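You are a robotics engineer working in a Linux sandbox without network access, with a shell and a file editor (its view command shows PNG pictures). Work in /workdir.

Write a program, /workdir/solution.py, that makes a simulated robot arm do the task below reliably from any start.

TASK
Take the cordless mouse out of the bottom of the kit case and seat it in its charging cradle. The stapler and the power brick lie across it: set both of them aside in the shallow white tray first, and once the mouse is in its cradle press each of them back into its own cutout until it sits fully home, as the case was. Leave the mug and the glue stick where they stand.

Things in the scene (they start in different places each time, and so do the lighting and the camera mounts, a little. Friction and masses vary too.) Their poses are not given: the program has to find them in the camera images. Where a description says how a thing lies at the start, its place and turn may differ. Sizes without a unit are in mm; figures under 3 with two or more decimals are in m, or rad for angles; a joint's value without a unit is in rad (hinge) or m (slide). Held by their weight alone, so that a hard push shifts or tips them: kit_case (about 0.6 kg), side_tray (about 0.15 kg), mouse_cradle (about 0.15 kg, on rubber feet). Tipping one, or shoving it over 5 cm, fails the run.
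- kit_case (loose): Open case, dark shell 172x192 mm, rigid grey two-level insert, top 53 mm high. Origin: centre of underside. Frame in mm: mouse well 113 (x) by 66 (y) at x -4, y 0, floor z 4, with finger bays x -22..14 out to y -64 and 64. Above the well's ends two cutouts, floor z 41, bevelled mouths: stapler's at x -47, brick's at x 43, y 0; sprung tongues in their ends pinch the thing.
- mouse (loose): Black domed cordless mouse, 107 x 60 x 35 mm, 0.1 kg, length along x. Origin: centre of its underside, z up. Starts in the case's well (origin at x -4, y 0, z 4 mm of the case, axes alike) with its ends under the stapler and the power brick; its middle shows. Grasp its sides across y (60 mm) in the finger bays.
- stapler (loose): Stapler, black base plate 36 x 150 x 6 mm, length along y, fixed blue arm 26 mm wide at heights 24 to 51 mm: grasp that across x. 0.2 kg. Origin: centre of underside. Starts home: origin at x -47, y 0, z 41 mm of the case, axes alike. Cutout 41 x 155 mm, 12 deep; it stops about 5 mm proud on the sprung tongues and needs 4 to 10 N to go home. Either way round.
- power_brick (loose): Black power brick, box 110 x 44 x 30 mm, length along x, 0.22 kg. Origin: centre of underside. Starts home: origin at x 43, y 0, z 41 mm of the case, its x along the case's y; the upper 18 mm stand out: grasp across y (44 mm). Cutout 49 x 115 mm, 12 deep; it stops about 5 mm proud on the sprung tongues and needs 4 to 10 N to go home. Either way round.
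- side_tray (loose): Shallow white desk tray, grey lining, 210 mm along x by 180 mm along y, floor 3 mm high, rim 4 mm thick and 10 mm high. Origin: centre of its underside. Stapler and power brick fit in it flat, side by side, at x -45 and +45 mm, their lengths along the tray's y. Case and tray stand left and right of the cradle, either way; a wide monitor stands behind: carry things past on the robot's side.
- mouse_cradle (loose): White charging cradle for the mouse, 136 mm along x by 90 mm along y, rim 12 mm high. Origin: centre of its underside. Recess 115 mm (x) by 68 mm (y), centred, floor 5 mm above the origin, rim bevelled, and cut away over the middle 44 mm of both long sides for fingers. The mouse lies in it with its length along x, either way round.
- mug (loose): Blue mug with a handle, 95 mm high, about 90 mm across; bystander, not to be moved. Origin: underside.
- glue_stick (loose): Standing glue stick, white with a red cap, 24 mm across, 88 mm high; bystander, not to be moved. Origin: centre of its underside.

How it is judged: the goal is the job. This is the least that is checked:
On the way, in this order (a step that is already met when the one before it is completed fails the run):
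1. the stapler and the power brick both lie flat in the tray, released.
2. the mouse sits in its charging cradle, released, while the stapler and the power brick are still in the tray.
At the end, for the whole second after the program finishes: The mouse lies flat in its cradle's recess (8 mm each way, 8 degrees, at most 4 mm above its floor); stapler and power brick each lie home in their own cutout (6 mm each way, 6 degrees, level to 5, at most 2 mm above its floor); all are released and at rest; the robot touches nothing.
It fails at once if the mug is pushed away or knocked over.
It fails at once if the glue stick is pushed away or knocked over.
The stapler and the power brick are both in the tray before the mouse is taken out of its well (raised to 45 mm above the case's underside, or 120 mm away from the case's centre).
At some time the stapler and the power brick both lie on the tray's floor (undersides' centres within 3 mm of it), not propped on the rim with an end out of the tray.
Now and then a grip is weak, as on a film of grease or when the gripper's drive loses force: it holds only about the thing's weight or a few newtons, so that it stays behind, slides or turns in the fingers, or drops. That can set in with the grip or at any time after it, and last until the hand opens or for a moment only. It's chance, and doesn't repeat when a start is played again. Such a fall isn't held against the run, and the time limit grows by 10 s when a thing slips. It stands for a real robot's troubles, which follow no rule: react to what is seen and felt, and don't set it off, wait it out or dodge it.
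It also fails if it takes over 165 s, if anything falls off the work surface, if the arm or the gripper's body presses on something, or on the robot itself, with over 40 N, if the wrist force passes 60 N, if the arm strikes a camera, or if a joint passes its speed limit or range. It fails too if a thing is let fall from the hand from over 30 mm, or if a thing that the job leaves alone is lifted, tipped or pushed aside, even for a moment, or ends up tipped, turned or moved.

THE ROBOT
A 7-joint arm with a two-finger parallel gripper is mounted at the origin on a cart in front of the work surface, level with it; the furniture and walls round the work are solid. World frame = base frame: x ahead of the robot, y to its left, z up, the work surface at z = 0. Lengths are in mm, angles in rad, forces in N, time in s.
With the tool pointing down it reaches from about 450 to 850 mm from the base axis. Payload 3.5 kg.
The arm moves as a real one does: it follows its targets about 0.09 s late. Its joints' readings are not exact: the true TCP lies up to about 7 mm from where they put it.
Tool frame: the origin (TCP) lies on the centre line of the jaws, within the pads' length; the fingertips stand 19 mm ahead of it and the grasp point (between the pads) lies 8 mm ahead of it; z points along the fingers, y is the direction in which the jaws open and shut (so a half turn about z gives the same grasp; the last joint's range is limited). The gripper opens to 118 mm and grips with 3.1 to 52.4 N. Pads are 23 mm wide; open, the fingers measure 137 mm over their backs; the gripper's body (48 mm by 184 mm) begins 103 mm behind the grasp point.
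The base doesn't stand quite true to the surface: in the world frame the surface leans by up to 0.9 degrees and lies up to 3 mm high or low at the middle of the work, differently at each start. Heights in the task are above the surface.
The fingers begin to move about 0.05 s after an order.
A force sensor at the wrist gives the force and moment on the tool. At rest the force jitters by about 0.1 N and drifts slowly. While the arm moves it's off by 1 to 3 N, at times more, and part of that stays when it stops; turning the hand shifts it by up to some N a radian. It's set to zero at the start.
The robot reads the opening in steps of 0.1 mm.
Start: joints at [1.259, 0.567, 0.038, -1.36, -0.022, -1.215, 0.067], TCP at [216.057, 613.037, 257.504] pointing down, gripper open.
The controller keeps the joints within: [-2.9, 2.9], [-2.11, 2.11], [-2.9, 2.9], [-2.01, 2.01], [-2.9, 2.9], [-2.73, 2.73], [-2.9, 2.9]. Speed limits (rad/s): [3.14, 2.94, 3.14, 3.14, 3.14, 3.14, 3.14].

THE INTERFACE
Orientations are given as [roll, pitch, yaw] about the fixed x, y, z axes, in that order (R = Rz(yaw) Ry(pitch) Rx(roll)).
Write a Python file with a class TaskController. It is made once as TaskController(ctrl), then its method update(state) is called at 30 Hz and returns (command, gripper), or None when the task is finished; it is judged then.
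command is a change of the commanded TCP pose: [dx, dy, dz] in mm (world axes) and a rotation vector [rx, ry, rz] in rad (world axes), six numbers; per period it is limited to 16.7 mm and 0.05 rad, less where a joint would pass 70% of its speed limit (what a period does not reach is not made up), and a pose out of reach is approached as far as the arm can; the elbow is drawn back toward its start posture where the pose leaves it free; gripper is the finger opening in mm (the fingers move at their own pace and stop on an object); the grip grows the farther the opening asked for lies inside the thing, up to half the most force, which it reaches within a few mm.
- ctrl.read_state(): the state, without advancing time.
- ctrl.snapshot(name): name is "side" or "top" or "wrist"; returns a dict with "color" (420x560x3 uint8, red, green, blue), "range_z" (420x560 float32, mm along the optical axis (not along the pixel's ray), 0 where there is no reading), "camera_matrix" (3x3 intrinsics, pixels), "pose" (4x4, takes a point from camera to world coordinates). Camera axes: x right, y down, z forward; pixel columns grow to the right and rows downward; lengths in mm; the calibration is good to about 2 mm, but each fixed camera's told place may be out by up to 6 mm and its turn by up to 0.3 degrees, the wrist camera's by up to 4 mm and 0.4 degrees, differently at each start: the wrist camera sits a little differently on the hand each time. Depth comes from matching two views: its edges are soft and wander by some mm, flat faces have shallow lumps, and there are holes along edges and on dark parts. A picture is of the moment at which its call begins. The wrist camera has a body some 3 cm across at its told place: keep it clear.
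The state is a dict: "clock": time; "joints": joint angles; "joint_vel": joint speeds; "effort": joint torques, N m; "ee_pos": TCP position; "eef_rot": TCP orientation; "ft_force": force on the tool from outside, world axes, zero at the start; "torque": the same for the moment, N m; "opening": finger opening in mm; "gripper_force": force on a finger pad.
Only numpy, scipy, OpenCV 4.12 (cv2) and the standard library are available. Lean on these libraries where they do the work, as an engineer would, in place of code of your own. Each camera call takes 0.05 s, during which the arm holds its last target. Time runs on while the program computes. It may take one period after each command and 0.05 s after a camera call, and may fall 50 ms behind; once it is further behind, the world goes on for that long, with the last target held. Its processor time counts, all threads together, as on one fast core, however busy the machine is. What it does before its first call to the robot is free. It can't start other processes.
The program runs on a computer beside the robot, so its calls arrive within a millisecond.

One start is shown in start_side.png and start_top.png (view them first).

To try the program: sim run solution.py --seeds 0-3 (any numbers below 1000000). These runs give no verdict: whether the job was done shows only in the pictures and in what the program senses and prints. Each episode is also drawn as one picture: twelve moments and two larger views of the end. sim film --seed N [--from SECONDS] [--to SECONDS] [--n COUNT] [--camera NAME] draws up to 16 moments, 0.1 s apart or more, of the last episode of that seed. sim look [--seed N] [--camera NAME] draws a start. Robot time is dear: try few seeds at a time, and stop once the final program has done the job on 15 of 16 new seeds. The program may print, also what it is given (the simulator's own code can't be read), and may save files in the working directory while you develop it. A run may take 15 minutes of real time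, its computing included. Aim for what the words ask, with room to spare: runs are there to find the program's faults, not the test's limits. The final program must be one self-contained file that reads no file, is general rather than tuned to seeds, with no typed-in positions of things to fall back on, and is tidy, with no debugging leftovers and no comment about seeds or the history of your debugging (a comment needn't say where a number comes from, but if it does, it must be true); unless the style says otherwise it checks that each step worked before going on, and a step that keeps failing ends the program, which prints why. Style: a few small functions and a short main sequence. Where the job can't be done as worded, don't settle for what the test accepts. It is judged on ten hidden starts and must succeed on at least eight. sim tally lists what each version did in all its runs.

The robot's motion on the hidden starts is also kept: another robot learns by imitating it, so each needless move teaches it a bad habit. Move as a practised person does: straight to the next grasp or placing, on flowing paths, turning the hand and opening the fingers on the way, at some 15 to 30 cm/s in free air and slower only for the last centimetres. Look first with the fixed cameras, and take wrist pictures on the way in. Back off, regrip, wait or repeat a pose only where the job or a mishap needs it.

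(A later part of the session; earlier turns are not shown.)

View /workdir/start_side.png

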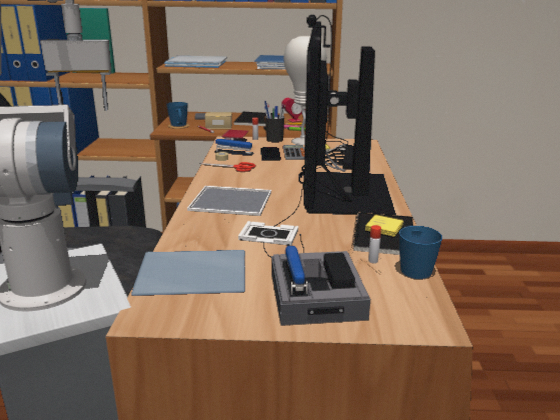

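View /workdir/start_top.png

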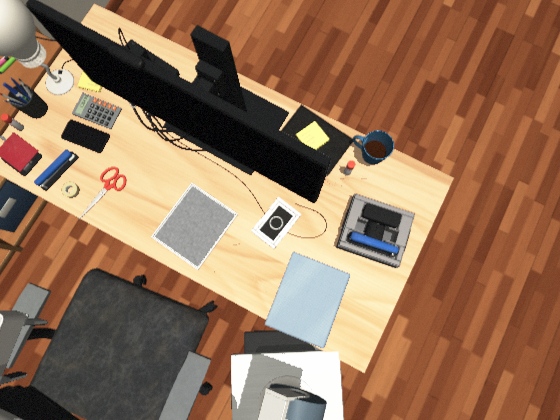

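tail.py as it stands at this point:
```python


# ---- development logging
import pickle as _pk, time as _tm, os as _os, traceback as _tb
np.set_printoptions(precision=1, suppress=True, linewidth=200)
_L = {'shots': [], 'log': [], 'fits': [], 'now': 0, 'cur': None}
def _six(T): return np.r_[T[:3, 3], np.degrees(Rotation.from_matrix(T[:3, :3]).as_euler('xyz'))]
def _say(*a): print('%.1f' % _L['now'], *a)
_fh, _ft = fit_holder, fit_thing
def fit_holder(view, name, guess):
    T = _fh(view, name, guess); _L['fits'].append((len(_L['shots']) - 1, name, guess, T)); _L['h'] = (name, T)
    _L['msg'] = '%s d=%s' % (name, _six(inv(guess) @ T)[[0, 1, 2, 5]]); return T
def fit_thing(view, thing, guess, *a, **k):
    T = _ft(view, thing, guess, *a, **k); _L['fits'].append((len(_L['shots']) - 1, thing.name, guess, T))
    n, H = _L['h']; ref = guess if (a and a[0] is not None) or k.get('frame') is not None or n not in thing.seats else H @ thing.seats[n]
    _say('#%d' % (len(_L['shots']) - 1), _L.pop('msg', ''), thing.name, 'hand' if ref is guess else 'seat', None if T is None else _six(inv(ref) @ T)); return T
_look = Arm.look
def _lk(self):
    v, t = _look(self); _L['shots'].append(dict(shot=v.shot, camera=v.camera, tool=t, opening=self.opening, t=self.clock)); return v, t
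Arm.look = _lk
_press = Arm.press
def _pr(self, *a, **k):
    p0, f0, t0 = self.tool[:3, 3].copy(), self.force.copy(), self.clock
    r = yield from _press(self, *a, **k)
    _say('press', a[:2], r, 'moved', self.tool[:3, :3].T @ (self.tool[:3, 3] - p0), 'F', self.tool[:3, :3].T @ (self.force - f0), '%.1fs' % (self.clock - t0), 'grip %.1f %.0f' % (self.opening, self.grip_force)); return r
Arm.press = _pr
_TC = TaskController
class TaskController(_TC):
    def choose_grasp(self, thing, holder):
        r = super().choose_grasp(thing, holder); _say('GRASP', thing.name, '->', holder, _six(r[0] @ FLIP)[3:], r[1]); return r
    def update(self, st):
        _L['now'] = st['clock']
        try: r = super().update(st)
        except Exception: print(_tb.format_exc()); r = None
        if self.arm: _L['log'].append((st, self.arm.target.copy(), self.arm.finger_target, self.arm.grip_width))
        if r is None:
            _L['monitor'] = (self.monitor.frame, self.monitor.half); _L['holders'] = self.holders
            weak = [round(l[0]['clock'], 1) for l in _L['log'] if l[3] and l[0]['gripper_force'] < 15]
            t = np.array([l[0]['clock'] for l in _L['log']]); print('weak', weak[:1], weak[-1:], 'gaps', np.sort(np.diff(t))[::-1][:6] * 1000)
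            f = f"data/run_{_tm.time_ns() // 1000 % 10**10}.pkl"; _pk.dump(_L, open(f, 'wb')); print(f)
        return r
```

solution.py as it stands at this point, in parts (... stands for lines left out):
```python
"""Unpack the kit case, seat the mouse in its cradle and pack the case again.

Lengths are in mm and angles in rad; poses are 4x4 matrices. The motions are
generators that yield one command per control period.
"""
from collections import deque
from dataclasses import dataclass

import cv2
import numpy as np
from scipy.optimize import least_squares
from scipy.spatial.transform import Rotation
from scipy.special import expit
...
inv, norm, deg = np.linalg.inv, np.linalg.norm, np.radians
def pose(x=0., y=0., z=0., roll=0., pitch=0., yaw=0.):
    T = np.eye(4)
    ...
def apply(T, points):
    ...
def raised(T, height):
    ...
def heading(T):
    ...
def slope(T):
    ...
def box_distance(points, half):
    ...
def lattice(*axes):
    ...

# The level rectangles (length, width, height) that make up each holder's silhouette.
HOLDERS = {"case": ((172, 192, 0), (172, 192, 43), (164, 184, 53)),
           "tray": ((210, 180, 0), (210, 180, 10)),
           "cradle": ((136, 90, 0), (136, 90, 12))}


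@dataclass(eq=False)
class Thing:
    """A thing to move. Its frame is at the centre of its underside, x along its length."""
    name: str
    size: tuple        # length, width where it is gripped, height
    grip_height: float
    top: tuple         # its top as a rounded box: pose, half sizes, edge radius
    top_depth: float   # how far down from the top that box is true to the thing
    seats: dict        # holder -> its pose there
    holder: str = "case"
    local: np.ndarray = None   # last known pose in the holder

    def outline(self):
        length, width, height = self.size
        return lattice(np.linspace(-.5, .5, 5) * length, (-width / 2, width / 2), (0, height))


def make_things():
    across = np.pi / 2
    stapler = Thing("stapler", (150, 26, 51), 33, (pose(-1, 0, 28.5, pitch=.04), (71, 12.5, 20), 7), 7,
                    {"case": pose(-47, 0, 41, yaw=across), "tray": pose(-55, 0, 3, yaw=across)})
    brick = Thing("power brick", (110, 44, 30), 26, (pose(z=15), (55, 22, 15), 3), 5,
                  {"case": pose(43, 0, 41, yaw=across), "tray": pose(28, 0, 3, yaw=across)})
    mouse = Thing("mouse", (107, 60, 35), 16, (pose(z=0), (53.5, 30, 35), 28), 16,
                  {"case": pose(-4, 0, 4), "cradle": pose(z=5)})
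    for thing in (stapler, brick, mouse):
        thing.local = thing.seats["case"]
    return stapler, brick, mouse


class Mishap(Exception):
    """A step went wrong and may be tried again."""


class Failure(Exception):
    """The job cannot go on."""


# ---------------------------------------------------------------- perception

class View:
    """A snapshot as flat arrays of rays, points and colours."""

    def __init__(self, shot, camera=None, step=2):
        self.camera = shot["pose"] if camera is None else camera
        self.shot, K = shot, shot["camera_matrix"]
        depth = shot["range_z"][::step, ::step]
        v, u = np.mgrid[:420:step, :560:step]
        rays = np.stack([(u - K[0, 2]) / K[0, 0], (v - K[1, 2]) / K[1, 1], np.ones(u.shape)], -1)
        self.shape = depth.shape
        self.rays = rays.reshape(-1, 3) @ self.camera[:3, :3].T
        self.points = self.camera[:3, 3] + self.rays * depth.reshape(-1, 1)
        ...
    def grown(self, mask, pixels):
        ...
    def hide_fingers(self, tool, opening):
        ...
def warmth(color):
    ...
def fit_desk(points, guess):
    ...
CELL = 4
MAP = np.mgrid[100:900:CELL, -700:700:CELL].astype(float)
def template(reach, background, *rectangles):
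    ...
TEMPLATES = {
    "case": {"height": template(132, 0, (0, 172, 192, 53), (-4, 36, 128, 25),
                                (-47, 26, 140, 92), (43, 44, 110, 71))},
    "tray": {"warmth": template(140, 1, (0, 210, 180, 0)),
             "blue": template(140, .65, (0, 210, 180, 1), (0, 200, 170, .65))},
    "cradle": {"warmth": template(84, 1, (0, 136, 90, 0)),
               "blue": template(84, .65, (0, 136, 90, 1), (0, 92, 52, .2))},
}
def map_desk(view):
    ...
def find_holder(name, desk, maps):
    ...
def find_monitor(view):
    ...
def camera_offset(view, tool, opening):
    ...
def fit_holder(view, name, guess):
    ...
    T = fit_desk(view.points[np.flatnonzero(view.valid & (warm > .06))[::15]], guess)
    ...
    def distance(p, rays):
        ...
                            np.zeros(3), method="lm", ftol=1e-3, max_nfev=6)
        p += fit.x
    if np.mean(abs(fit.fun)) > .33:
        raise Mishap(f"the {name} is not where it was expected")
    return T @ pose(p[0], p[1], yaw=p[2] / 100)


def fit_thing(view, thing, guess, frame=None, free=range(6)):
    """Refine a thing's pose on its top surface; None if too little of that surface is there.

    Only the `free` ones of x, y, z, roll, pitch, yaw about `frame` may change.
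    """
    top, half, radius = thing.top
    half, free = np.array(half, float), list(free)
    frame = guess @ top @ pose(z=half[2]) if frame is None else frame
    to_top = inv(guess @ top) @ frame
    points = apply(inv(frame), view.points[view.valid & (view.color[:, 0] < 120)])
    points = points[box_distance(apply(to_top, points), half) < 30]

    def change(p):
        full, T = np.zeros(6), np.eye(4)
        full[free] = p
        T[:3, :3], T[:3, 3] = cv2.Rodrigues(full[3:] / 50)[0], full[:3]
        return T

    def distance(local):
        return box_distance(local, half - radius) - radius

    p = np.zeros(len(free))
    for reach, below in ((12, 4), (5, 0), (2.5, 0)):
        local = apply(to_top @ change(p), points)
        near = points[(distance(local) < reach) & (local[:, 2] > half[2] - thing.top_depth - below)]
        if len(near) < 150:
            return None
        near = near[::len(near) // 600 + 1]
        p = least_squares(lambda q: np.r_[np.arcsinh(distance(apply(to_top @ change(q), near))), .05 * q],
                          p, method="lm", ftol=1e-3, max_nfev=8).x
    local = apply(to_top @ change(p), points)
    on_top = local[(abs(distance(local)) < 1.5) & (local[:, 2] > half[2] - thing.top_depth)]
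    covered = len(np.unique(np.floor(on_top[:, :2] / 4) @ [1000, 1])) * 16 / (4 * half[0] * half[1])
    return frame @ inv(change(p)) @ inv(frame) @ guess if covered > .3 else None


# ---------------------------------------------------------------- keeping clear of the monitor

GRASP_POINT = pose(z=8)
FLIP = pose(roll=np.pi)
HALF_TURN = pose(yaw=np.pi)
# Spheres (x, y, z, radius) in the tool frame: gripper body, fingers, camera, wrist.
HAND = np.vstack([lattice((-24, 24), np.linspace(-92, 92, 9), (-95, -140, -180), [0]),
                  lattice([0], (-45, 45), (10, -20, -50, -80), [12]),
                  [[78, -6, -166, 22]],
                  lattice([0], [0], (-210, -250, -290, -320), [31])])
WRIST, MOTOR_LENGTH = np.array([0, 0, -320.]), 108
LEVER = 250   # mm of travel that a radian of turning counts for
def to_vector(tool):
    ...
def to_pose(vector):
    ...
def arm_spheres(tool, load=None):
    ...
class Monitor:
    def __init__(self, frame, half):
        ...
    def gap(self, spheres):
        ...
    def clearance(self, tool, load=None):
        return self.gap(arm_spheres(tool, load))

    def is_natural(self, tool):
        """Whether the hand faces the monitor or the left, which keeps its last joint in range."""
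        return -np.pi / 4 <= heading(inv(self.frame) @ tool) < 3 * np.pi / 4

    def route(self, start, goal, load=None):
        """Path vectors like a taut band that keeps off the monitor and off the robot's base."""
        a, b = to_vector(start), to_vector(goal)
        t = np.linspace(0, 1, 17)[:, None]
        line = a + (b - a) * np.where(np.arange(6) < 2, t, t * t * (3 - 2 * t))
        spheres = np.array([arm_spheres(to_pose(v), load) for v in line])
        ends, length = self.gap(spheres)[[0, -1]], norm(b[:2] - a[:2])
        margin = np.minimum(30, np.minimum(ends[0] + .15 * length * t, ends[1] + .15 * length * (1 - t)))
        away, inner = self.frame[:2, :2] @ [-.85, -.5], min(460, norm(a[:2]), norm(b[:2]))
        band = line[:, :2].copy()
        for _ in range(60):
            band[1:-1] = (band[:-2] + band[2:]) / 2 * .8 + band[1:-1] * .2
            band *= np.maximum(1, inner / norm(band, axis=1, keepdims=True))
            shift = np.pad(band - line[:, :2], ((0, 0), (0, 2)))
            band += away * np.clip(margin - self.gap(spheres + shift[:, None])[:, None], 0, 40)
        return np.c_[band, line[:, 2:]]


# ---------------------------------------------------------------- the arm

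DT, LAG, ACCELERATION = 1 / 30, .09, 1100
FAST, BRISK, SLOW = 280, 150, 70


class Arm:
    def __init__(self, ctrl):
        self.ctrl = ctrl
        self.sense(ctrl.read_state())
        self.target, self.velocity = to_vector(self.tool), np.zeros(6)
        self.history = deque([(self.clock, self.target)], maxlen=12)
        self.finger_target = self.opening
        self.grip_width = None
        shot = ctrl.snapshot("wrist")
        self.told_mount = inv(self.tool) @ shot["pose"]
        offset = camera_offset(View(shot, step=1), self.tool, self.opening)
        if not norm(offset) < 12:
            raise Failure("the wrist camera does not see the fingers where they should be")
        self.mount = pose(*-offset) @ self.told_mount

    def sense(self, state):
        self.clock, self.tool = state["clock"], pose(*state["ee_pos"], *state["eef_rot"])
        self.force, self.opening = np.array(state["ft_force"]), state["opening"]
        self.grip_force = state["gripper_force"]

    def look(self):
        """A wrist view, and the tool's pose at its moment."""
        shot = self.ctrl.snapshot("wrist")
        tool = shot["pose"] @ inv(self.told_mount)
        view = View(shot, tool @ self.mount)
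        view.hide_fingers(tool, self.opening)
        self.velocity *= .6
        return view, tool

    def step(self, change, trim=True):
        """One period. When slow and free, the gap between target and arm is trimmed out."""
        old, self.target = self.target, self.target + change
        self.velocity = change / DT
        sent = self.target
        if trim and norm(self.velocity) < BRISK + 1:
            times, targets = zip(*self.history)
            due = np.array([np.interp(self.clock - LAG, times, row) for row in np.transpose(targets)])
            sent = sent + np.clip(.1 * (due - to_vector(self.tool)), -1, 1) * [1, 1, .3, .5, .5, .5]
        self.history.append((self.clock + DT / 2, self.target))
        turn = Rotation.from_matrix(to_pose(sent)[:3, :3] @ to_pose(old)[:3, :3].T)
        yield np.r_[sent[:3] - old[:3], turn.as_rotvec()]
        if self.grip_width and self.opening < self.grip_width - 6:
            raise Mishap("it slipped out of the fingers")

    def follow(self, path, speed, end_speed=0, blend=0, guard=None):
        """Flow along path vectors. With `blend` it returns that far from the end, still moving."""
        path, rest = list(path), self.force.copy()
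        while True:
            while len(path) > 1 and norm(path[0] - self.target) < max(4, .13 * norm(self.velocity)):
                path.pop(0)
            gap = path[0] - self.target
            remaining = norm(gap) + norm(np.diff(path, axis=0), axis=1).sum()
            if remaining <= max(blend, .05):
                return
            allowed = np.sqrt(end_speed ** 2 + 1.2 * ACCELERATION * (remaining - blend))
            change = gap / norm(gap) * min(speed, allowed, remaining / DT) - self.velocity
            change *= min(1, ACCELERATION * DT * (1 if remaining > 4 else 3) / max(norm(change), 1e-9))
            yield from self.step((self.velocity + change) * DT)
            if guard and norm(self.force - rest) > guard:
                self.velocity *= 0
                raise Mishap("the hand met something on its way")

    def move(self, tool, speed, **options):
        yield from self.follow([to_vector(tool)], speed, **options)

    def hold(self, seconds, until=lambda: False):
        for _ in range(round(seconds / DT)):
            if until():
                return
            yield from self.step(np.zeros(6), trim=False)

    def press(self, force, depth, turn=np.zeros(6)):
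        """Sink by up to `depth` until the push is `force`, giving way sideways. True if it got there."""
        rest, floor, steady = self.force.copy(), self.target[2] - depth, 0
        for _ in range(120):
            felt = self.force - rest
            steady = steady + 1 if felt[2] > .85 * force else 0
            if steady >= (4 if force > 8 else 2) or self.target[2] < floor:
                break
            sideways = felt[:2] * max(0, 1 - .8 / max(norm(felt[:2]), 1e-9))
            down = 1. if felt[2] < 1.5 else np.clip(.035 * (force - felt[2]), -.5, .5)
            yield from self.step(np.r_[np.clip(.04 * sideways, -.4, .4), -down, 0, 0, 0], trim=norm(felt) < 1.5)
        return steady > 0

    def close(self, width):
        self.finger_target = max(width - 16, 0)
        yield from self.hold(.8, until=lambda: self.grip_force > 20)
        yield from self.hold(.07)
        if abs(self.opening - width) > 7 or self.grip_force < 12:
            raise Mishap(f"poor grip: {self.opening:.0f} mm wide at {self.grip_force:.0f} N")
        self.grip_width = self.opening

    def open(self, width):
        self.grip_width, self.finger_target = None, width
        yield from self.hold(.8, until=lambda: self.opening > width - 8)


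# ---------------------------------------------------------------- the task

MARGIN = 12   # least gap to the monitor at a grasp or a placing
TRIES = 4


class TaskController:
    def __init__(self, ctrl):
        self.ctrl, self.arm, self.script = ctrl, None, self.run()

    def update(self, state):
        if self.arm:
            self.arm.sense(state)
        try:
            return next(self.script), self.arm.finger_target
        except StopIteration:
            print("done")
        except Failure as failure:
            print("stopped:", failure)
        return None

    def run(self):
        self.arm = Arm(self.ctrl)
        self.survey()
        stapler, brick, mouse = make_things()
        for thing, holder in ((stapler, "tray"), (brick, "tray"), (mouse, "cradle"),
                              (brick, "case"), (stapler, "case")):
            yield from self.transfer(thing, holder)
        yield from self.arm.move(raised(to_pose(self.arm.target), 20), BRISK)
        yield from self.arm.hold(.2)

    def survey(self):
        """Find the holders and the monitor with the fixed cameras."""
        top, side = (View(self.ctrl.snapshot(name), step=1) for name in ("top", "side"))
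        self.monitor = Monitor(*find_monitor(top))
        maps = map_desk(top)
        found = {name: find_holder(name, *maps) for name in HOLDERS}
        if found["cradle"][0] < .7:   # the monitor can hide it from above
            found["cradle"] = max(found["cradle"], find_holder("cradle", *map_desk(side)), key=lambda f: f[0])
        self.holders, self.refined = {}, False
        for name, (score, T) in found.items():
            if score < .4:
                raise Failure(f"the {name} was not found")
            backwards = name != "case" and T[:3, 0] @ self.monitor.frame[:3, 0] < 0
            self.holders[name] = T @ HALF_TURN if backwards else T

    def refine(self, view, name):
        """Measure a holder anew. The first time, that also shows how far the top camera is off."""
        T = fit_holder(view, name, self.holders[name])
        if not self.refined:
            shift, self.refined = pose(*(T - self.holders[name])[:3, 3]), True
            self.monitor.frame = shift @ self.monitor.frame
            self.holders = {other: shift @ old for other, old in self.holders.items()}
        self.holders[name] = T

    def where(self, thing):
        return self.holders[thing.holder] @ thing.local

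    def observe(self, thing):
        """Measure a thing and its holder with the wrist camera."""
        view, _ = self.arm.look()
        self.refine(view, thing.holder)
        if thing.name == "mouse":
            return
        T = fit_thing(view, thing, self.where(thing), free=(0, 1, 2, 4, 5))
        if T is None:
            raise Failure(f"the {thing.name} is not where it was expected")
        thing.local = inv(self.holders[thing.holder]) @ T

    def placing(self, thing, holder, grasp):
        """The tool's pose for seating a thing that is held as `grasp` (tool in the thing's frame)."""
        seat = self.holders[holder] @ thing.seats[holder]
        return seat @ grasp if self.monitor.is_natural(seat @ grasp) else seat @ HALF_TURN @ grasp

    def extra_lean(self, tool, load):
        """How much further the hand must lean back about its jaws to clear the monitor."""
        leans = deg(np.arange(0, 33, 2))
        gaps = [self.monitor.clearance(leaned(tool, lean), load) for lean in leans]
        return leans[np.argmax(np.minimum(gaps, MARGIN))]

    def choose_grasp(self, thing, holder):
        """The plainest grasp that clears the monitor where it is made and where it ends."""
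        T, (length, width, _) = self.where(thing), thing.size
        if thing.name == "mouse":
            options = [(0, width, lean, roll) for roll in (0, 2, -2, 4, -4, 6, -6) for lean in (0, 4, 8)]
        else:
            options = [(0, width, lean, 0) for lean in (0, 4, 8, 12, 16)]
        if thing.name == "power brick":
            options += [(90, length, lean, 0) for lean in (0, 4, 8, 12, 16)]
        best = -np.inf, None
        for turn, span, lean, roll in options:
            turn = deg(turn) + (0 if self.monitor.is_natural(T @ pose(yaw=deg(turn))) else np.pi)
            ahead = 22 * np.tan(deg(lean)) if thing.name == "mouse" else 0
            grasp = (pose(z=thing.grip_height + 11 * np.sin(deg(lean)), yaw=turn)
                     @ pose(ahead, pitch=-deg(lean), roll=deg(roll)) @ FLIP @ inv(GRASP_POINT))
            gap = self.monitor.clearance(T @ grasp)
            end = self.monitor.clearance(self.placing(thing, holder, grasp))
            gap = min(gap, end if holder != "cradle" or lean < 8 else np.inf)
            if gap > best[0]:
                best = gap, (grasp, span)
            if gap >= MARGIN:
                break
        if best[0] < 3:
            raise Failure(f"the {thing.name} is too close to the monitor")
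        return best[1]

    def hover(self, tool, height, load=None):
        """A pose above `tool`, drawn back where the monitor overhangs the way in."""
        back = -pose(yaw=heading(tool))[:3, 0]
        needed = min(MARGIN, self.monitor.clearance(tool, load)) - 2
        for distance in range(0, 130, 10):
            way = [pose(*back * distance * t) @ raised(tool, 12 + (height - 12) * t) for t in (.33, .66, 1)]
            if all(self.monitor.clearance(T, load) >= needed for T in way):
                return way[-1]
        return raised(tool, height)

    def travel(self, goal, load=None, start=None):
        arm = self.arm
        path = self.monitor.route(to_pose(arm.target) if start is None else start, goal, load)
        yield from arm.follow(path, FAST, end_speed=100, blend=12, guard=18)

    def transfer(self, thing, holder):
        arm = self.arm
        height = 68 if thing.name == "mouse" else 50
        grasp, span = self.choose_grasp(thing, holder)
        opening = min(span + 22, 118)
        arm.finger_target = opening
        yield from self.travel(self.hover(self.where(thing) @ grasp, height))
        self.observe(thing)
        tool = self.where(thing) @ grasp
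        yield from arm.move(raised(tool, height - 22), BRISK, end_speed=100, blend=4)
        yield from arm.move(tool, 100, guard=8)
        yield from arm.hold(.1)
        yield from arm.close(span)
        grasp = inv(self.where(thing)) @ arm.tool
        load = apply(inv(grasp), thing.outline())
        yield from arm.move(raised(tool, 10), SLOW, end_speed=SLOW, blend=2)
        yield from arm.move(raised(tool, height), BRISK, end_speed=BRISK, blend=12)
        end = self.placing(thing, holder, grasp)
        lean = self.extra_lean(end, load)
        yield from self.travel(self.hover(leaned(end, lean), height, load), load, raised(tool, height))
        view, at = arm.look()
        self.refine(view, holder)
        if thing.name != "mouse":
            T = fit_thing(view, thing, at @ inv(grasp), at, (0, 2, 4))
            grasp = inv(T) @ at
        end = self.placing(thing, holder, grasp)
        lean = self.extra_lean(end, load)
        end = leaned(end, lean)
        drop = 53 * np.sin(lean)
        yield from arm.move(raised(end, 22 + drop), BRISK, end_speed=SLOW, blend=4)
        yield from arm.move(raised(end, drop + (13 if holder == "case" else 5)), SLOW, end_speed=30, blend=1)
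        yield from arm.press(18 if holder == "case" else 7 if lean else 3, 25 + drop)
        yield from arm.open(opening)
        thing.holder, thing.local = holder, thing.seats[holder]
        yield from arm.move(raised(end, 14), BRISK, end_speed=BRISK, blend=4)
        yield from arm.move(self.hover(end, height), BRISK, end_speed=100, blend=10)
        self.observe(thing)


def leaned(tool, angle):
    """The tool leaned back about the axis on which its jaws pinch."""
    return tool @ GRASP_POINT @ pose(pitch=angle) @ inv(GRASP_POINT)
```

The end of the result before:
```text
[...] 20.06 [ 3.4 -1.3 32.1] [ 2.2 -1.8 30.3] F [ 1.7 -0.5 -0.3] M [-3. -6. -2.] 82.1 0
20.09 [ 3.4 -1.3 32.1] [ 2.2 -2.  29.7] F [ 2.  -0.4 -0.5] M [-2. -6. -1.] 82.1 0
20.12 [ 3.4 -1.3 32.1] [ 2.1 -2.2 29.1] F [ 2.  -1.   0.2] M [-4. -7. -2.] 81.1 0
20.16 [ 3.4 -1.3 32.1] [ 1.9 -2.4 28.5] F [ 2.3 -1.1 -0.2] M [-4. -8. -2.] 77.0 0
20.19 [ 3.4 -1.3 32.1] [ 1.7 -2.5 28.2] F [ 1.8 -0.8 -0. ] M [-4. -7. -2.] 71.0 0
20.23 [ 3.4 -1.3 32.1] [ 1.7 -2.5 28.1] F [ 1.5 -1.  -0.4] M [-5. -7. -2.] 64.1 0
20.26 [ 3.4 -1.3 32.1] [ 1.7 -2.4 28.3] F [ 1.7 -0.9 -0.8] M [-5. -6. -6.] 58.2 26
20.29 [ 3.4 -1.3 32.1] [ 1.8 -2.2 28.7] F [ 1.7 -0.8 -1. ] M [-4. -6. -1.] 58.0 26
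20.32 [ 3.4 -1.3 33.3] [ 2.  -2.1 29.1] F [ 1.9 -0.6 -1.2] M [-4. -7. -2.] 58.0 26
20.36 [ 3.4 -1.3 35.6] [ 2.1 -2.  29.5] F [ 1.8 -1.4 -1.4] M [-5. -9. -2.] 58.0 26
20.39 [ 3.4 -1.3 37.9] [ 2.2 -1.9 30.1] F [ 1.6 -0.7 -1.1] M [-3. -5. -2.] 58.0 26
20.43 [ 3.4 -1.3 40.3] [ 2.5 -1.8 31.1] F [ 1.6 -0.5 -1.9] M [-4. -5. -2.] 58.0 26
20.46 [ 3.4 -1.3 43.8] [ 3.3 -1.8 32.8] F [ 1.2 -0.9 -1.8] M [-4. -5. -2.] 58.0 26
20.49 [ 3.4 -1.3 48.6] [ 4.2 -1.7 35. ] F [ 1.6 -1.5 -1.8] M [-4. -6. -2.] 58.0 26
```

```bash
cd /workdir; cat >> t4.py <<'E'
for z0 in (4,8,12):
  def f(q):
    l=apply(inv(pose(q[0],q[1],z0,pitch=q[2])),P);return (norm(l/q[3:6],q[6],axis=1)-1)*25
  r=least_squares(f,[0,0,.05,53,30,25,2.5],loss='cauchy',f_scale=.5);print(z0,r.x,np.percentile(abs(r.fun),[50,80,90]))
E
python3 t4.py | tail -3
python3 - <<'E'
s=open('solution.py').read()
a=s.index('@dataclass');b=s.index('class Mishap')
s=s[:a]+'''@dataclass
class Top:
    """The upper surface of a thing: a box with rounded edges or, with no radius, a dome."""
    frame: np.ndarray
    half: tuple
    depth: float   # how far down from its top the shape is true to the thing
    radius: float = None

    def distance(self, points):
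        if self.radius:
            return box_distance(points, np.subtract(self.half, self.radius)) - self.radius
        return 25 * (sum(abs(points[:, axis] / h) ** 2.4 for axis, h in enumerate(self.half)) ** (1 / 2.4) - 1)


@dataclass(eq=False)
class Thing:
    """A thing to move. Its frame is at the centre of its underside, x along its length."""
    name: str
    size: tuple          # length, width where it is gripped, height
    grip_height: float
    top: Top
    observable: tuple    # which of x, y, z, roll, pitch, yaw its top shows well
    seats: dict          # holder -> its pose there
    holder: str = "case"
    local: np.ndarray = None   # its last known pose in that holder
    known: bool = True   # False from a mishap until it is seen again

    def outline(self):
        length, width, height = self.size
        return lattice(np.linspace(-.5, .5, 5) * length, (-width / 2, width / 2), (0, height))


def make_things():
    across = np.pi / 2
    stapler = Thing("stapler", (150, 24, 51), 33, Top(pose(-1, 0, 28.3, pitch=.04), (71, 12.5, 20), 7, 7),
                    (0, 1, 2, 4, 5), {"case": pose(-47, 0, 41, yaw=across), "tray": pose(-55, 0, 3, yaw=across)})
    brick = Thing("power brick", (110, 44, 30), 28, Top(pose(z=15), (55, 22, 15), 5, 3),
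                  (0, 1, 2, 3, 4, 5), {"case": pose(43, 0, 41, yaw=across), "tray": pose(28, 0, 3, yaw=across)})
    mouse = Thing("mouse", (107, 58, 35), 17, Top(pose(1, 0, 8, pitch=.07), (52, 31, 26.3), 21),
                  (0, 1, 2, 5), {"case": pose(-4, 0, 4), "cradle": pose(z=5)})
    for thing in (stapler, brick, mouse):
        thing.local = thing.seats["case"]
    return stapler, brick, mouse


'''+s[b:]
a=s.index('def fit_thing');b=s.index('# ---------------------------------------------------------------- keeping')
s=s[:a]+'''def fit_thing(view, thing, guess, frame=None, free=None):
    """Refine a thing's pose on its top surface; None if too little of that surface is there.

    Only the `free` ones of x, y, z, roll, pitch, yaw about `frame` may change.
    """
    top, free = thing.top, list(free or thing.observable)
    frame = guess @ pose(z=thing.size[2]) if frame is None else frame
    to_top, lowest = inv(guess @ top.frame) @ frame, top.half[2] - top.depth
    points = apply(inv(frame), view.points[view.valid & (view.color[:, 0] < 130)])
    points = points[box_distance(apply(to_top, points), top.half) < 30]

    def change(p):
        full, T = np.zeros(6), np.eye(4)
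        full[free] = p
        T[:3, :3], T[:3, 3] = cv2.Rodrigues(full[3:] / 50)[0], full[:3]
        return T

    def near_top(p, reach, below=0):
        local = apply(to_top @ change(p), points)
        return points[(abs(top.distance(local)) < reach) & (local[:, 2] > lowest - below)]

    p = np.zeros(len(free))
    for near_enough in ((12, 4), (5,), (2.5,)):
        near = near_top(p, *near_enough)
        if len(near) < 150:
            return None
        near = near[::len(near) // 700 + 1]
        p = least_squares(lambda q: np.r_[np.arcsinh(top.distance(apply(to_top @ change(q), near))), .05 * q],
                          p, method="lm", ftol=1e-3, max_nfev=8).x
    cells = np.floor(apply(to_top @ change(p), near_top(p, 1.5))[:, :2] / 4) @ [1000, 1]
    if len(np.unique(cells)) * 16 < .4 * 4 * top.half[0] * top.half[1]:
        return None
    return frame @ inv(change(p)) @ inv(frame) @ guess


def loose_poses(view, thing, desk, taken):
    """Rough poses for a fallen thing: one for each dark or blue lump outside the `taken` boxes."""
    local = apply(inv(desk), view.points)
    lumps = view.valid & (view.color[:, 0] < 130) & (warmth(view.color) < .08) & (abs(local[:, 2] - 80) < 62)
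    for frame, half in taken:
        lumps &= box_distance(apply(inv(frame), view.points), half) > 5
    lumps = cv2.morphologyEx(lumps.reshape(view.shape).astype(np.uint8), cv2.MORPH_OPEN, np.ones((2, 2)))
    count, labels = cv2.connectedComponents(cv2.dilate(lumps, np.ones((3, 3))))
    for label in range(1, count):
        points = local[(labels * lumps).ravel() == label]
        if len(points) < 200:
            continue
        centre, sides, angle = cv2.minAreaRect(points[:, :2].astype(np.float32))
        flat = pose(*centre, yaw=deg(angle + (0 if sides[0] > sides[1] else 90)))
        x, _, z = apply(inv(flat), points).T
        reach = max(sides) / 4
        ends = [z[abs(x - at) < 10] for at in (-reach, reach)]
        if min(map(len, ends)) > 10:
            rear, front = (np.percentile(end, 80) for end in ends)
            top = desk @ flat @ pose(z=(rear + front) / 2, pitch=np.arctan2(rear - front, 2 * reach))
            yield top @ pose(z=2 - thing.size[2])


'''+s[b:]
a=s.index('# ---------------------------------------------------------------- the arm')
s=s[:a]+'''# ---------------------------------------------------------------- the arm

DT, ACCELERATION = 1 / 30, 1000
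FAST, BRISK, SLOW = 280, 150, 60
STIFFNESS = 18   # N per mm that the target lies inside an obstacle


class Arm:
    def __init__(self, ctrl):
        self.ctrl = ctrl
        self.sense(ctrl.read_state())
        self.target, self.velocity = to_vector(self.tool), np.zeros(6)
        self.finger_target, self.grip_width = self.opening, None
        shot = ctrl.snapshot("wrist")
        self.told_mount = inv(self.tool) @ shot["pose"]
        offset = camera_offset(View(shot, step=1), self.tool, self.opening)
        if not norm(offset) < 12:
            raise Failure("the wrist camera does not see the fingers where they should be")
        self.mount = pose(*-offset) @ self.told_mount

    def sense(self, state):
        self.tool, self.force = pose(*state["ee_pos"], *state["eef_rot"]), np.array(state["ft_force"])
        self.opening, self.grip_force = state["opening"], state["gripper_force"]

    def look(self):
        """A wrist view, and the tool's pose at its moment."""
        shot = self.ctrl.snapshot("wrist")
        tool = shot["pose"] @ inv(self.told_mount)
        view = View(shot, tool @ self.mount)
        view.hide_fingers(tool, self.opening)
        return view, tool

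    def step(self, change, trim=0):
        """One period. `trim` is sent on top of the change, to make up for the arm's own error."""
        old, self.target, self.velocity = self.target, self.target + change, change / DT
        sent = self.target + trim
        turn = Rotation.from_matrix(to_pose(sent)[:3, :3] @ to_pose(old)[:3, :3].T)
        yield np.r_[sent[:3] - old[:3], turn.as_rotvec()]
        if self.grip_width and self.opening < self.grip_width - 5 and self.grip_force < 1:
            self.grip_width = None
            raise Mishap("it slipped out of the fingers")

    def follow(self, path, speed, end_speed=0, early=0):
        """Flow along path vectors, rounding corners; returns `early` before the end, at `end_speed`."""
        path, rest = list(path), self.force.copy()
        while True:
            while len(path) > 1 and norm(path[0] - self.target) < max(3, .12 * norm(self.velocity)):
                path.pop(0)
            gap = path[0] - self.target
            remaining = norm(gap) + norm(np.diff(path, axis=0), axis=1).sum()
            if remaining <= max(early, .05):
                return
            allowed = np.sqrt(end_speed ** 2 + 1.2 * ACCELERATION * (remaining - early))
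            change = gap / norm(gap) * min(speed, allowed, remaining / DT) - self.velocity
            change *= min(1, ACCELERATION * DT * (1 if remaining > 5 else 3) / max(norm(change), 1e-9))
            yield from self.step((self.velocity + change) * DT)
            if norm(self.force - rest) > 20 and self.velocity[2] < 50:
                raise Mishap("the hand met something on its way")

    def move(self, tool, *speeds):
        yield from self.follow([to_vector(tool)], *speeds)

    def swoop(self, corner, tool):
        """Curve from here past `corner` and down to `tool`, arriving still sinking."""
        t = np.linspace(.125, 1, 8)[:, None]
        path = (1 - t) ** 2 * self.target + 2 * t * (1 - t) * to_vector(corner) + t ** 2 * to_vector(tool)
        yield from self.follow(path, BRISK, 80, 3)

    def hold(self, seconds, until=lambda: False):
        for _ in range(round(seconds / DT)):
            if until():
                return
            yield from self.step(np.zeros(6))

    def lower(self, tool, mouth, touch, limit, overrun):
        """Sink onto `tool`, ever slower, giving way sideways on contact; returns the push felt.

        At height `mouth`, where a tight fit begins, it slows and makes sure it is in line. It stops
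        at a push of `touch` near the goal, of `limit` anywhere, or `overrun` below the goal.
        """
        goal, rest, level = to_vector(tool), self.force.copy(), np.array([1, 1, 0, 1, 1, 1])
        speed, waited = -self.velocity[2], 0
        for _ in range(200):
            error, felt = goal - to_vector(self.tool), self.force - rest
            height, ahead = -error[2], self.target[2] - goal[2]
            if felt[2] > (touch if height < 1 else limit) or height < -overrun:
                break
            speed = np.clip(4.5 * height, 7, min(120, max(speed, 0) + 30))
            if mouth:
                speed = min(speed, 25 + 7 * abs(ahead - mouth))
                if 1 < ahead - mouth < 4 and norm(error[:2]) > 1.5 and waited < 30:
                    speed, waited = 0, waited + 1
            if felt[2] > 3:
                sideways = np.r_[np.clip(.06 * felt[:2], -.3, .3), 0, 0, 0, 0]
                speed, trim = min(speed, 25), 0
            else:
                sideways = .5 * (goal - self.target) * level
                trim = np.clip(.15 * (error + self.target - goal), -.25, .25) * level
            yield from self.step(sideways - [0, 0, speed * DT, 0, 0, 0], trim)
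        return felt[2]

    def close(self, width):
        self.finger_target = max(width - 20, 0)
        yield from self.hold(.7, until=lambda: self.grip_force > 20)
        yield from self.hold(.04)
        if abs(self.opening - width) > 6 or self.grip_force < 12:
            raise Mishap(f"poor grip, {self.opening:.0f} mm wide at {self.grip_force:.0f} N")
        self.grip_width = self.opening

    def open(self, width, push=0):
        """Open the fingers, and take back the target's lead that made the `push`."""
        self.grip_width, self.finger_target = None, width
        yield from self.step(np.array([0, 0, 1.5 + max(push, 0) / STIFFNESS, 0, 0, 0]))
        yield from self.hold(.7, until=lambda: self.opening > min(width - 8, 115) + 4 * (width > 115))
        self.velocity *= 0


# ---------------------------------------------------------------- the task

MARGIN = 12    # least gap to the monitor at a grasp or a placing
HEADROOM = 14  # gap to what the hand travels over
TRIES = 5
FINGERTIPS = lattice((-12, 12), (-35, 35), [19])
# Per holder: how far above its seat a thing enters, and the pushes (N) at which lowering stops.
ENTRY = {"tray": dict(mouth=0, touch=2.5, limit=7, overrun=5),
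         "cradle": dict(mouth=7, touch=2.5, limit=18, overrun=2),
         "case": dict(mouth=12, touch=19, limit=30, overrun=3)}


def leaned(tool, angle):
    """The tool leaned back about the axis on which its jaws pinch."""
    return tool @ GRASP_POINT @ pose(pitch=angle) @ inv(GRASP_POINT)


class Scene:
    """Where everything is believed to be."""

    def __init__(self, ctrl):
        top, side = (View(ctrl.snapshot(name), step=1) for name in ("top", "side"))
        self.monitor, self.things = Monitor(*find_monitor(top)), make_things()
        desk, maps = map_desk(top)
        found = {name: find_holder(name, desk, maps) for name in HOLDERS}
        if found["cradle"][0] < .7:   # the monitor can hide it from above
            found["cradle"] = max(found["cradle"], find_holder("cradle", *map_desk(side)), key=lambda f: f[0])
        self.holders, self.aligned = {"desk": desk}, False
        for name, (score, T) in found.items():
            if score < .4:
                raise Failure(f"the {name} was not found")
            backwards = name != "case" and T[:3, 0] @ self.monitor.frame[:3, 0] < 0
            self.holders[name] = T @ HALF_TURN if backwards else T

    def where(self, thing):
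        return self.holders[thing.holder] @ thing.local

    def height(self, points):
        return apply(inv(self.holders["desk"]), points)[..., 2]

    def level(self, *holders, without=None):
        """The height above the desk at which it is safe to travel over these holders."""
        tops = [HOLDERS[name][-1][2] for name in holders if name in HOLDERS]
        tops += [self.height(apply(self.where(thing), thing.outline())).max()
                 for thing in self.things if thing.holder in (*holders, "desk", "cradle") and thing is not without]
        return max(45, *tops, 0) + HEADROOM

    def measure_holder(self, view, name):
        """Measure a holder anew. The first time, that also shows how far the top camera is off."""
        if name not in HOLDERS:
            return
        T = fit_holder(view, name, self.holders[name])
        if not self.aligned:
            shift, self.aligned = pose(*(T - self.holders[name])[:3, 3]), True
            self.monitor.frame = shift @ self.monitor.frame
            self.holders = {other: shift @ old for other, old in self.holders.items()}
        self.holders[name] = T

    def record(self, thing, T):
        """Note a thing's pose, relative to the holder that it lies on."""
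        inside = [name for name, levels in HOLDERS.items()
                  if box_distance((inv(self.holders[name]) @ T)[:2, 3], np.divide(levels[0][:2], 2)) < 0]
        thing.holder, thing.known = (inside + ["desk"])[0], True
        thing.local = inv(self.holders[thing.holder]) @ T

    def measure(self, view, thing):
        """Measure a thing near where it is believed to be, and its holder."""
        self.measure_holder(view, thing.holder)
        T = fit_thing(view, thing, self.where(thing))
        if T is None:
            raise Mishap(f"the {thing.name} is not where it was expected")
        self.record(thing, T)

    def search(self, view, thing, near):
        """Look for a thing where it last lay, in its seats, or fallen close to the point `near`."""
        for name in HOLDERS:
            if norm(self.holders[name][:2, 3] - near[:2]) < 130:
                with suppress(Mishap):
                    self.measure_holder(view, name)
        taken = [(self.monitor.frame, self.monitor.half + 10), (self.holders["case"], (88, 100, 52))]
        for other in self.things:
            if other is not thing:
                T = fit_thing(view, other, self.where(other))
                if T is not None:
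                    self.record(other, T)
                taken.append((self.where(other), (other.size[0] / 2, other.size[1] / 2 + 2, other.size[2])))
        guesses = [self.holders[name] @ seat for name, seat in thing.seats.items()]
        guesses += loose_poses(view, thing, self.holders["desk"], taken)
        fits = []
        for guess in guesses:
            for turn in (np.eye(4), HALF_TURN):
                T = fit_thing(view, thing, guess @ turn) if norm(guess[:2, 3] - near[:2]) < 220 else None
                T = None if T is None else fit_thing(view, thing, T)
                if T is not None and self.height(apply(T, thing.outline())).min() > -7:
                    fits.append((agreement(view, thing, T), T))
        if fits:
            self.record(thing, max(fits, key=lambda fit: fit[0])[1])

    def offset(self, thing, holder):
        """(sideways mm, turn, height of its higher end) of a thing from its seat in a holder."""
        d = inv(self.holders[holder] @ thing.seats[holder]) @ self.where(thing)
        rise = d[2, 3] + abs(d[2, 0]) * thing.size[0] / 2 + abs(d[2, 1]) * thing.size[1] / 2
        return abs(d[:2, 3]).max(), abs(np.arctan(d[1, 0] / d[0, 0])), rise

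    def in_seat(self, thing, holder):
        """Whether it is over its seat and sunk into it, if not all the way."""
        shift, turn, rise = self.offset(thing, holder)
        if holder == "tray":
            return shift < 11 and turn < deg(8) and rise < 4
        return shift < 5.5 and turn < deg(5.5) and rise < 9

    def is_home(self, thing, holder):
        limit = {"tray": 4, "cradle": 2.2, "case": 1.8}[holder]
        return thing.known and self.in_seat(thing, holder) and self.offset(thing, holder)[2] < limit


def agreement(view, thing, T):
    """How many of a view's points lie on the top of a thing at pose T."""
    local = apply(inv(T @ thing.top.frame), view.points[view.valid])
    local = local[(local[:, 2] > thing.top.half[2] - thing.top.depth) & (box_distance(local, thing.top.half) < 3)]
    return np.sum(abs(thing.top.distance(local)) < .8)


class TaskController:
    def __init__(self, ctrl):
        self.ctrl, self.arm, self.script = ctrl, None, self.run()
        self.grasp = None   # the tool's pose in the frame of the thing in hand

    def update(self, state):
        if self.arm:
            self.arm.sense(state)
        try:
            return next(self.script), self.arm.finger_target
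        except StopIteration:
            print("done")
        except Failure as failure:
            print("stopped:", failure)
        return None

    def run(self):
        self.arm, self.scene = Arm(self.ctrl), Scene(self.ctrl)
        stapler, brick, mouse = self.scene.things
        yield from self.achieve((stapler, "tray"), (brick, "tray"))
        yield from self.achieve((mouse, "cradle"))
        yield from self.achieve((mouse, "cradle"), (brick, "case"), (stapler, "case"))
        yield from self.arm.move(raised(to_pose(self.arm.target), 20), BRISK)
        yield from self.arm.hold(.2)

    def achieve(self, *goals):
        """Work until each (thing, holder) is seen to be home."""
        scene, tries = self.scene, Counter()
        while todo := [goal for goal in goals if not scene.is_home(*goal)]:
            thing, holder = min(todo, key=lambda goal: goal[0].known)
            tries[thing] += 1
            if tries[thing] > TRIES:
                raise Failure(f"the {thing.name} would not go into the {holder}")
            try:
                if not thing.known and not self.arm.grip_width:
                    yield from self.find(thing)
                if scene.is_home(thing, holder):
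                    continue
                if thing.known and holder == "case" and scene.in_seat(thing, holder):
                    yield from self.push_home(thing)
                    continue
                if not self.arm.grip_width:
                    yield from self.pick(thing, holder)
                yield from self.place(thing, holder)
            except Mishap as mishap:
                print(f"{thing.name}: {mishap}")
                thing.known = False
                yield from self.back_off(thing)

    # -- planning

    def placing(self, thing, holder, grasp):
        """The tool's pose for seating a thing that is held as `grasp`."""
        seat = self.scene.holders[holder] @ thing.seats[holder]
        return seat @ grasp if self.scene.monitor.is_natural(seat @ grasp) else seat @ HALF_TURN @ grasp

    def clear_of_monitor(self, tool, load=None):
        """The tool, leaned back about its jaws as far as it must be to clear the monitor."""
        tools = [leaned(tool, lean) for lean in deg(np.arange(0, 33, 2))]
        for T in tools:
            if self.scene.monitor.clearance(T, load) >= MARGIN:
                return T
        return max(tools, key=lambda T: self.scene.monitor.clearance(T, load))

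    def choose_grasp(self, thing, holder):
        """The plainest (grasp, span) that clears the monitor where it is made and where it ends."""
        monitor, T, (length, width, _) = self.scene.monitor, self.scene.where(thing), thing.size
        if thing.name == "mouse":   # its finger bays allow little lean, its round sides a little roll
            options = [(0, width, lean, roll) for roll in (0, 2, -2, 4, -4, 6, -6) for lean in (0, 4, 8)]
        else:
            options = [(0, width, lean, 0) for lean in (0, 4, 8, 12, 16)]
        if thing.name == "power brick":   # by its ends, the hand is slimmer toward the monitor
            options += [(90, length, lean, 0) for lean in (0, 4, 8, 12, 16)]
        best = -np.inf, None
        for turn, span, lean, roll in options:
            turn = deg(turn) + (0 if monitor.is_natural(T @ pose(yaw=deg(turn))) else np.pi)
            ahead = 18 * np.tan(deg(lean)) if thing.name == "mouse" else 0
            grasp = (pose(z=thing.grip_height + 8 * np.sin(deg(lean)), yaw=turn)
                     @ pose(ahead, pitch=-deg(lean), roll=deg(roll)) @ FLIP @ inv(GRASP_POINT))
            gap = monitor.clearance(T @ grasp)
            if holder != "cradle" or lean < 8:   # in the cradle the mouse can be turned down flat
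                gap = min(gap, monitor.clearance(self.placing(thing, holder, grasp)))
            if gap > best[0]:
                best = gap, (grasp, span)
            if gap >= MARGIN:
                break
        if best[0] < 3:
            raise Failure(f"the {thing.name} is too close to the monitor to be grasped")
        return best[1]

    def hover(self, tool, level, load=None):
        """`tool` raised till fingers and load are at `level`; drawn back where the monitor overhangs."""
        monitor, back = self.scene.monitor, -pose(yaw=heading(tool))[:3, 0]
        rise = max(30, level - self.scene.height(apply(tool, FINGERTIPS if load is None else load)).min())
        needed = min(MARGIN, monitor.clearance(tool, load)) - 3
        for distance in range(0, 130, 10):
            way = [pose(*back * distance * t) @ raised(tool, 15 + (rise - 15) * t) for t in (.33, .66, 1)]
            if all(monitor.clearance(T, load) >= needed for T in way):
                return way[-1]
        return raised(tool, rise)

    # -- moving

    def travel(self, tool, level, load=None, early=35):
        """Rise to `level` and flow toward the pose that hovers over `tool`."""
        arm, here = self.arm, to_pose(self.arm.target)
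        rise = level - self.scene.height(apply(here, FINGERTIPS if load is None else load)).min()
        path = self.scene.monitor.route(raised(here, max(rise, 0)), self.hover(tool, level, load), load)
        yield from arm.follow(path, FAST, 130 if early else 0, early)

    def withdraw(self, thing):
        """Lift the open hand off a thing, and look at how it lies."""
        arm, here = self.arm, to_pose(self.arm.target)
        yield from arm.move(raised(here, 12), 2 * SLOW, 2 * SLOW, 3)
        yield from arm.move(self.hover(here, self.scene.level(thing.holder)), BRISK, 100, 6)
        self.scene.measure(arm.look()[0], thing)

    def pick(self, thing, holder):
        arm, scene = self.arm, self.scene
        grasp, span = self.choose_grasp(thing, holder)
        arm.finger_target = min(span + 24, 118)
        level = scene.level(thing.holder, self.last_holder)
        yield from self.travel(scene.where(thing) @ grasp, level)
        scene.measure(arm.look()[0], thing)
        in_well = thing.name == "mouse" and scene.in_seat(thing, "case")
        if in_well:
            thing.local = thing.seats["case"]
        elif thing.holder == "case" and thing not in self.lifted:
            # The tongues centre it lengthwise, so this is where it must be seen to go back.
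            thing.seats["case"][1, 3] = thing.local[1, 3]
        tool = scene.where(thing) @ grasp
        mouth = (49 if in_well else thing.size[2]) - thing.grip_height + 11
        yield from arm.swoop(self.hover(tool, level), raised(tool, mouth + 6))
        if (yield from arm.lower(tool, mouth if in_well or span > 100 else 0, 9, 9, -1.5)) > 9:
            raise Mishap("the fingers landed on something")
        yield from arm.close(span)
        self.lifted.add(thing)
        self.grasp, self.last_holder = grasp, thing.holder
        load = apply(inv(grasp), thing.outline())
        yield from arm.move(raised(tool, 10), SLOW, SLOW, 2)
        if in_well:
            yield from arm.move(raised(tool, 56), BRISK, BRISK, 5)
        yield from arm.move(self.hover(tool, scene.level(thing.holder, without=thing), load), BRISK, BRISK, 12)

    def place(self, thing, holder):
        arm, scene = self.arm, self.scene
        level = scene.level(self.last_holder, holder, without=thing)
        load = apply(inv(self.grasp), thing.outline())
        yield from self.travel(self.clear_of_monitor(self.placing(thing, holder, self.grasp), load), level, load)
        view, at = arm.look()
        scene.measure_holder(view, holder)
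        T = fit_thing(view, thing, at @ inv(self.grasp), at @ GRASP_POINT, (0, 2, 4))
        if T is None:
            raise Mishap("it is not seen in the hand")
        self.grasp = inv(T) @ at
        load = apply(inv(self.grasp), thing.outline())
        flat = self.placing(thing, holder, self.grasp)
        tool = self.clear_of_monitor(flat, load)
        # Leaned, its low end lands first and it turns flat between the pads.
        dip = apply(flat, load)[:, 2].min() - apply(tool, load)[:, 2].min()
        entry = dict(ENTRY[holder], mouth=ENTRY[holder]["mouth"] + dip)
        yield from arm.swoop(self.hover(tool, level, load), raised(tool, max(entry["mouth"], 7) + 10))
        push = yield from arm.lower(tool, **entry)
        scene.record(thing, arm.tool @ inv(tool) @ flat @ inv(self.grasp))
        yield from arm.open(min(arm.opening + 22, 118), push)
        self.last_holder = holder
        yield from self.withdraw(thing)

    def push_home(self, thing):
        """Press a thing that stands proud in its cutout with the shut fingers, toward its higher end."""
        arm, scene = self.arm, self.scene
        grasp, _ = self.choose_grasp(thing, "case")
        tilt = (inv(thing.seats["case"]) @ thing.local)[2, 0] * thing.size[0]
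        along = np.clip(tilt / 3, -1, 1) * thing.size[0] / 4
        seat = scene.where(thing) @ pose(along, 0, thing.size[2] - thing.grip_height + 10)
        tool = seat @ grasp
        arm.finger_target = 0
        yield from arm.move(raised(tool, 8), BRISK, 30, 2)
        push = yield from arm.lower(tool, 0, 20, 20, 10)
        yield from arm.open(30, push)
        yield from self.withdraw(thing)

    def back_off(self, thing):
        """After a mishap: stop, let go if nothing is held, and rise clear."""
        arm = self.arm
        self.lost_at = arm.tool[:3, 3].copy()
        with suppress(Mishap):
            yield from arm.follow([arm.target + arm.velocity * norm(arm.velocity) / ACCELERATION / 2], FAST)
            if not arm.grip_width:
                yield from arm.open(min(arm.opening + 30, 118))
            yield from arm.move(raised(to_pose(arm.target), 25), BRISK, 100, 5)

    def find(self, thing):
        """Look down from above the place of the mishap until the thing is seen."""
        arm, scene = self.arm, self.scene
        for level in (125, 220):
            yaw = heading(to_pose(arm.target))
            tool = scene.monitor.pushed_clear(pose(*self.lost_at[:2], level + 19, yaw=yaw) @ FLIP)
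            here = to_pose(arm.target)
            yield from arm.move(self.hover(here, scene.level("case") - 20), BRISK, BRISK, 8)
            yield from arm.follow(scene.monitor.route(to_pose(arm.target), tool), FAST)
            yield from arm.hold(.1)
            scene.search(arm.look()[0], thing, self.lost_at)
            if thing.known:
                return
        raise Failure(f"the {thing.name} was not found lying upright")
'''
s=s.replace("from collections import deque\n","from collections import Counter\nfrom contextlib import suppress\n")
s=s.replace('''        self.grasp = None   # the tool's pose in the frame of the thing in hand
''','''        self.grasp = None   # the tool's pose in the frame of the thing in hand
        self.last_holder, self.lost_at, self.lifted = "case", None, set()
''')
s=s.replace('''    def route(self, start''','''    def pushed_clear(self, tool):
        """The tool, moved toward the robot until it is well clear."""
        while self.clearance(tool) < 25:
            tool = pose(*self.frame[:3, :2] @ [-8.5, -5]) @ tool
        return tool

    def route(self, start''')
open('solution.py','w').write(s)
s=open('tail.py').read()
s=s.replace("Arm.press","Arm.lower").replace("self.clock","_L['now']")
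s=s.replace("_say('press', a[:2], r, 'moved', self.tool[:3, :3].T @ (self.tool[:3, 3] - p0),","_say('lower', 'err', self.tool[:3, :3].T @ (self.tool[:3, 3] - a[0][:3, 3]) * [1, 1, -1], 'lean %.0f' % np.degrees(slope(a[0] @ FLIP)),")
s=s.replace("self.monitor.frame, self.monitor.half); _L['holders'] = self.holders","self.scene.monitor.frame, self.scene.monitor.half); _L['holders'] = self.scene.holders")
s=s.replace("    _say('#%d'","    if T is not None or 'msg' in _L: _say('#%d'")
open('tail.py','w').write(s)
E
```

```text
4 [ 1.57 -0.73  0.08 51.36 31.15 29.96  2.45] [0.36 0.67 0.93]
8 [ 1.9  -0.74  0.08 50.3  30.75 25.99  2.35] [0.41 0.78 1.07]
12 [ 2.21 -0.76  0.08 49.05 30.32 22.02  2.24] [0.5  0.96 1.28]
```

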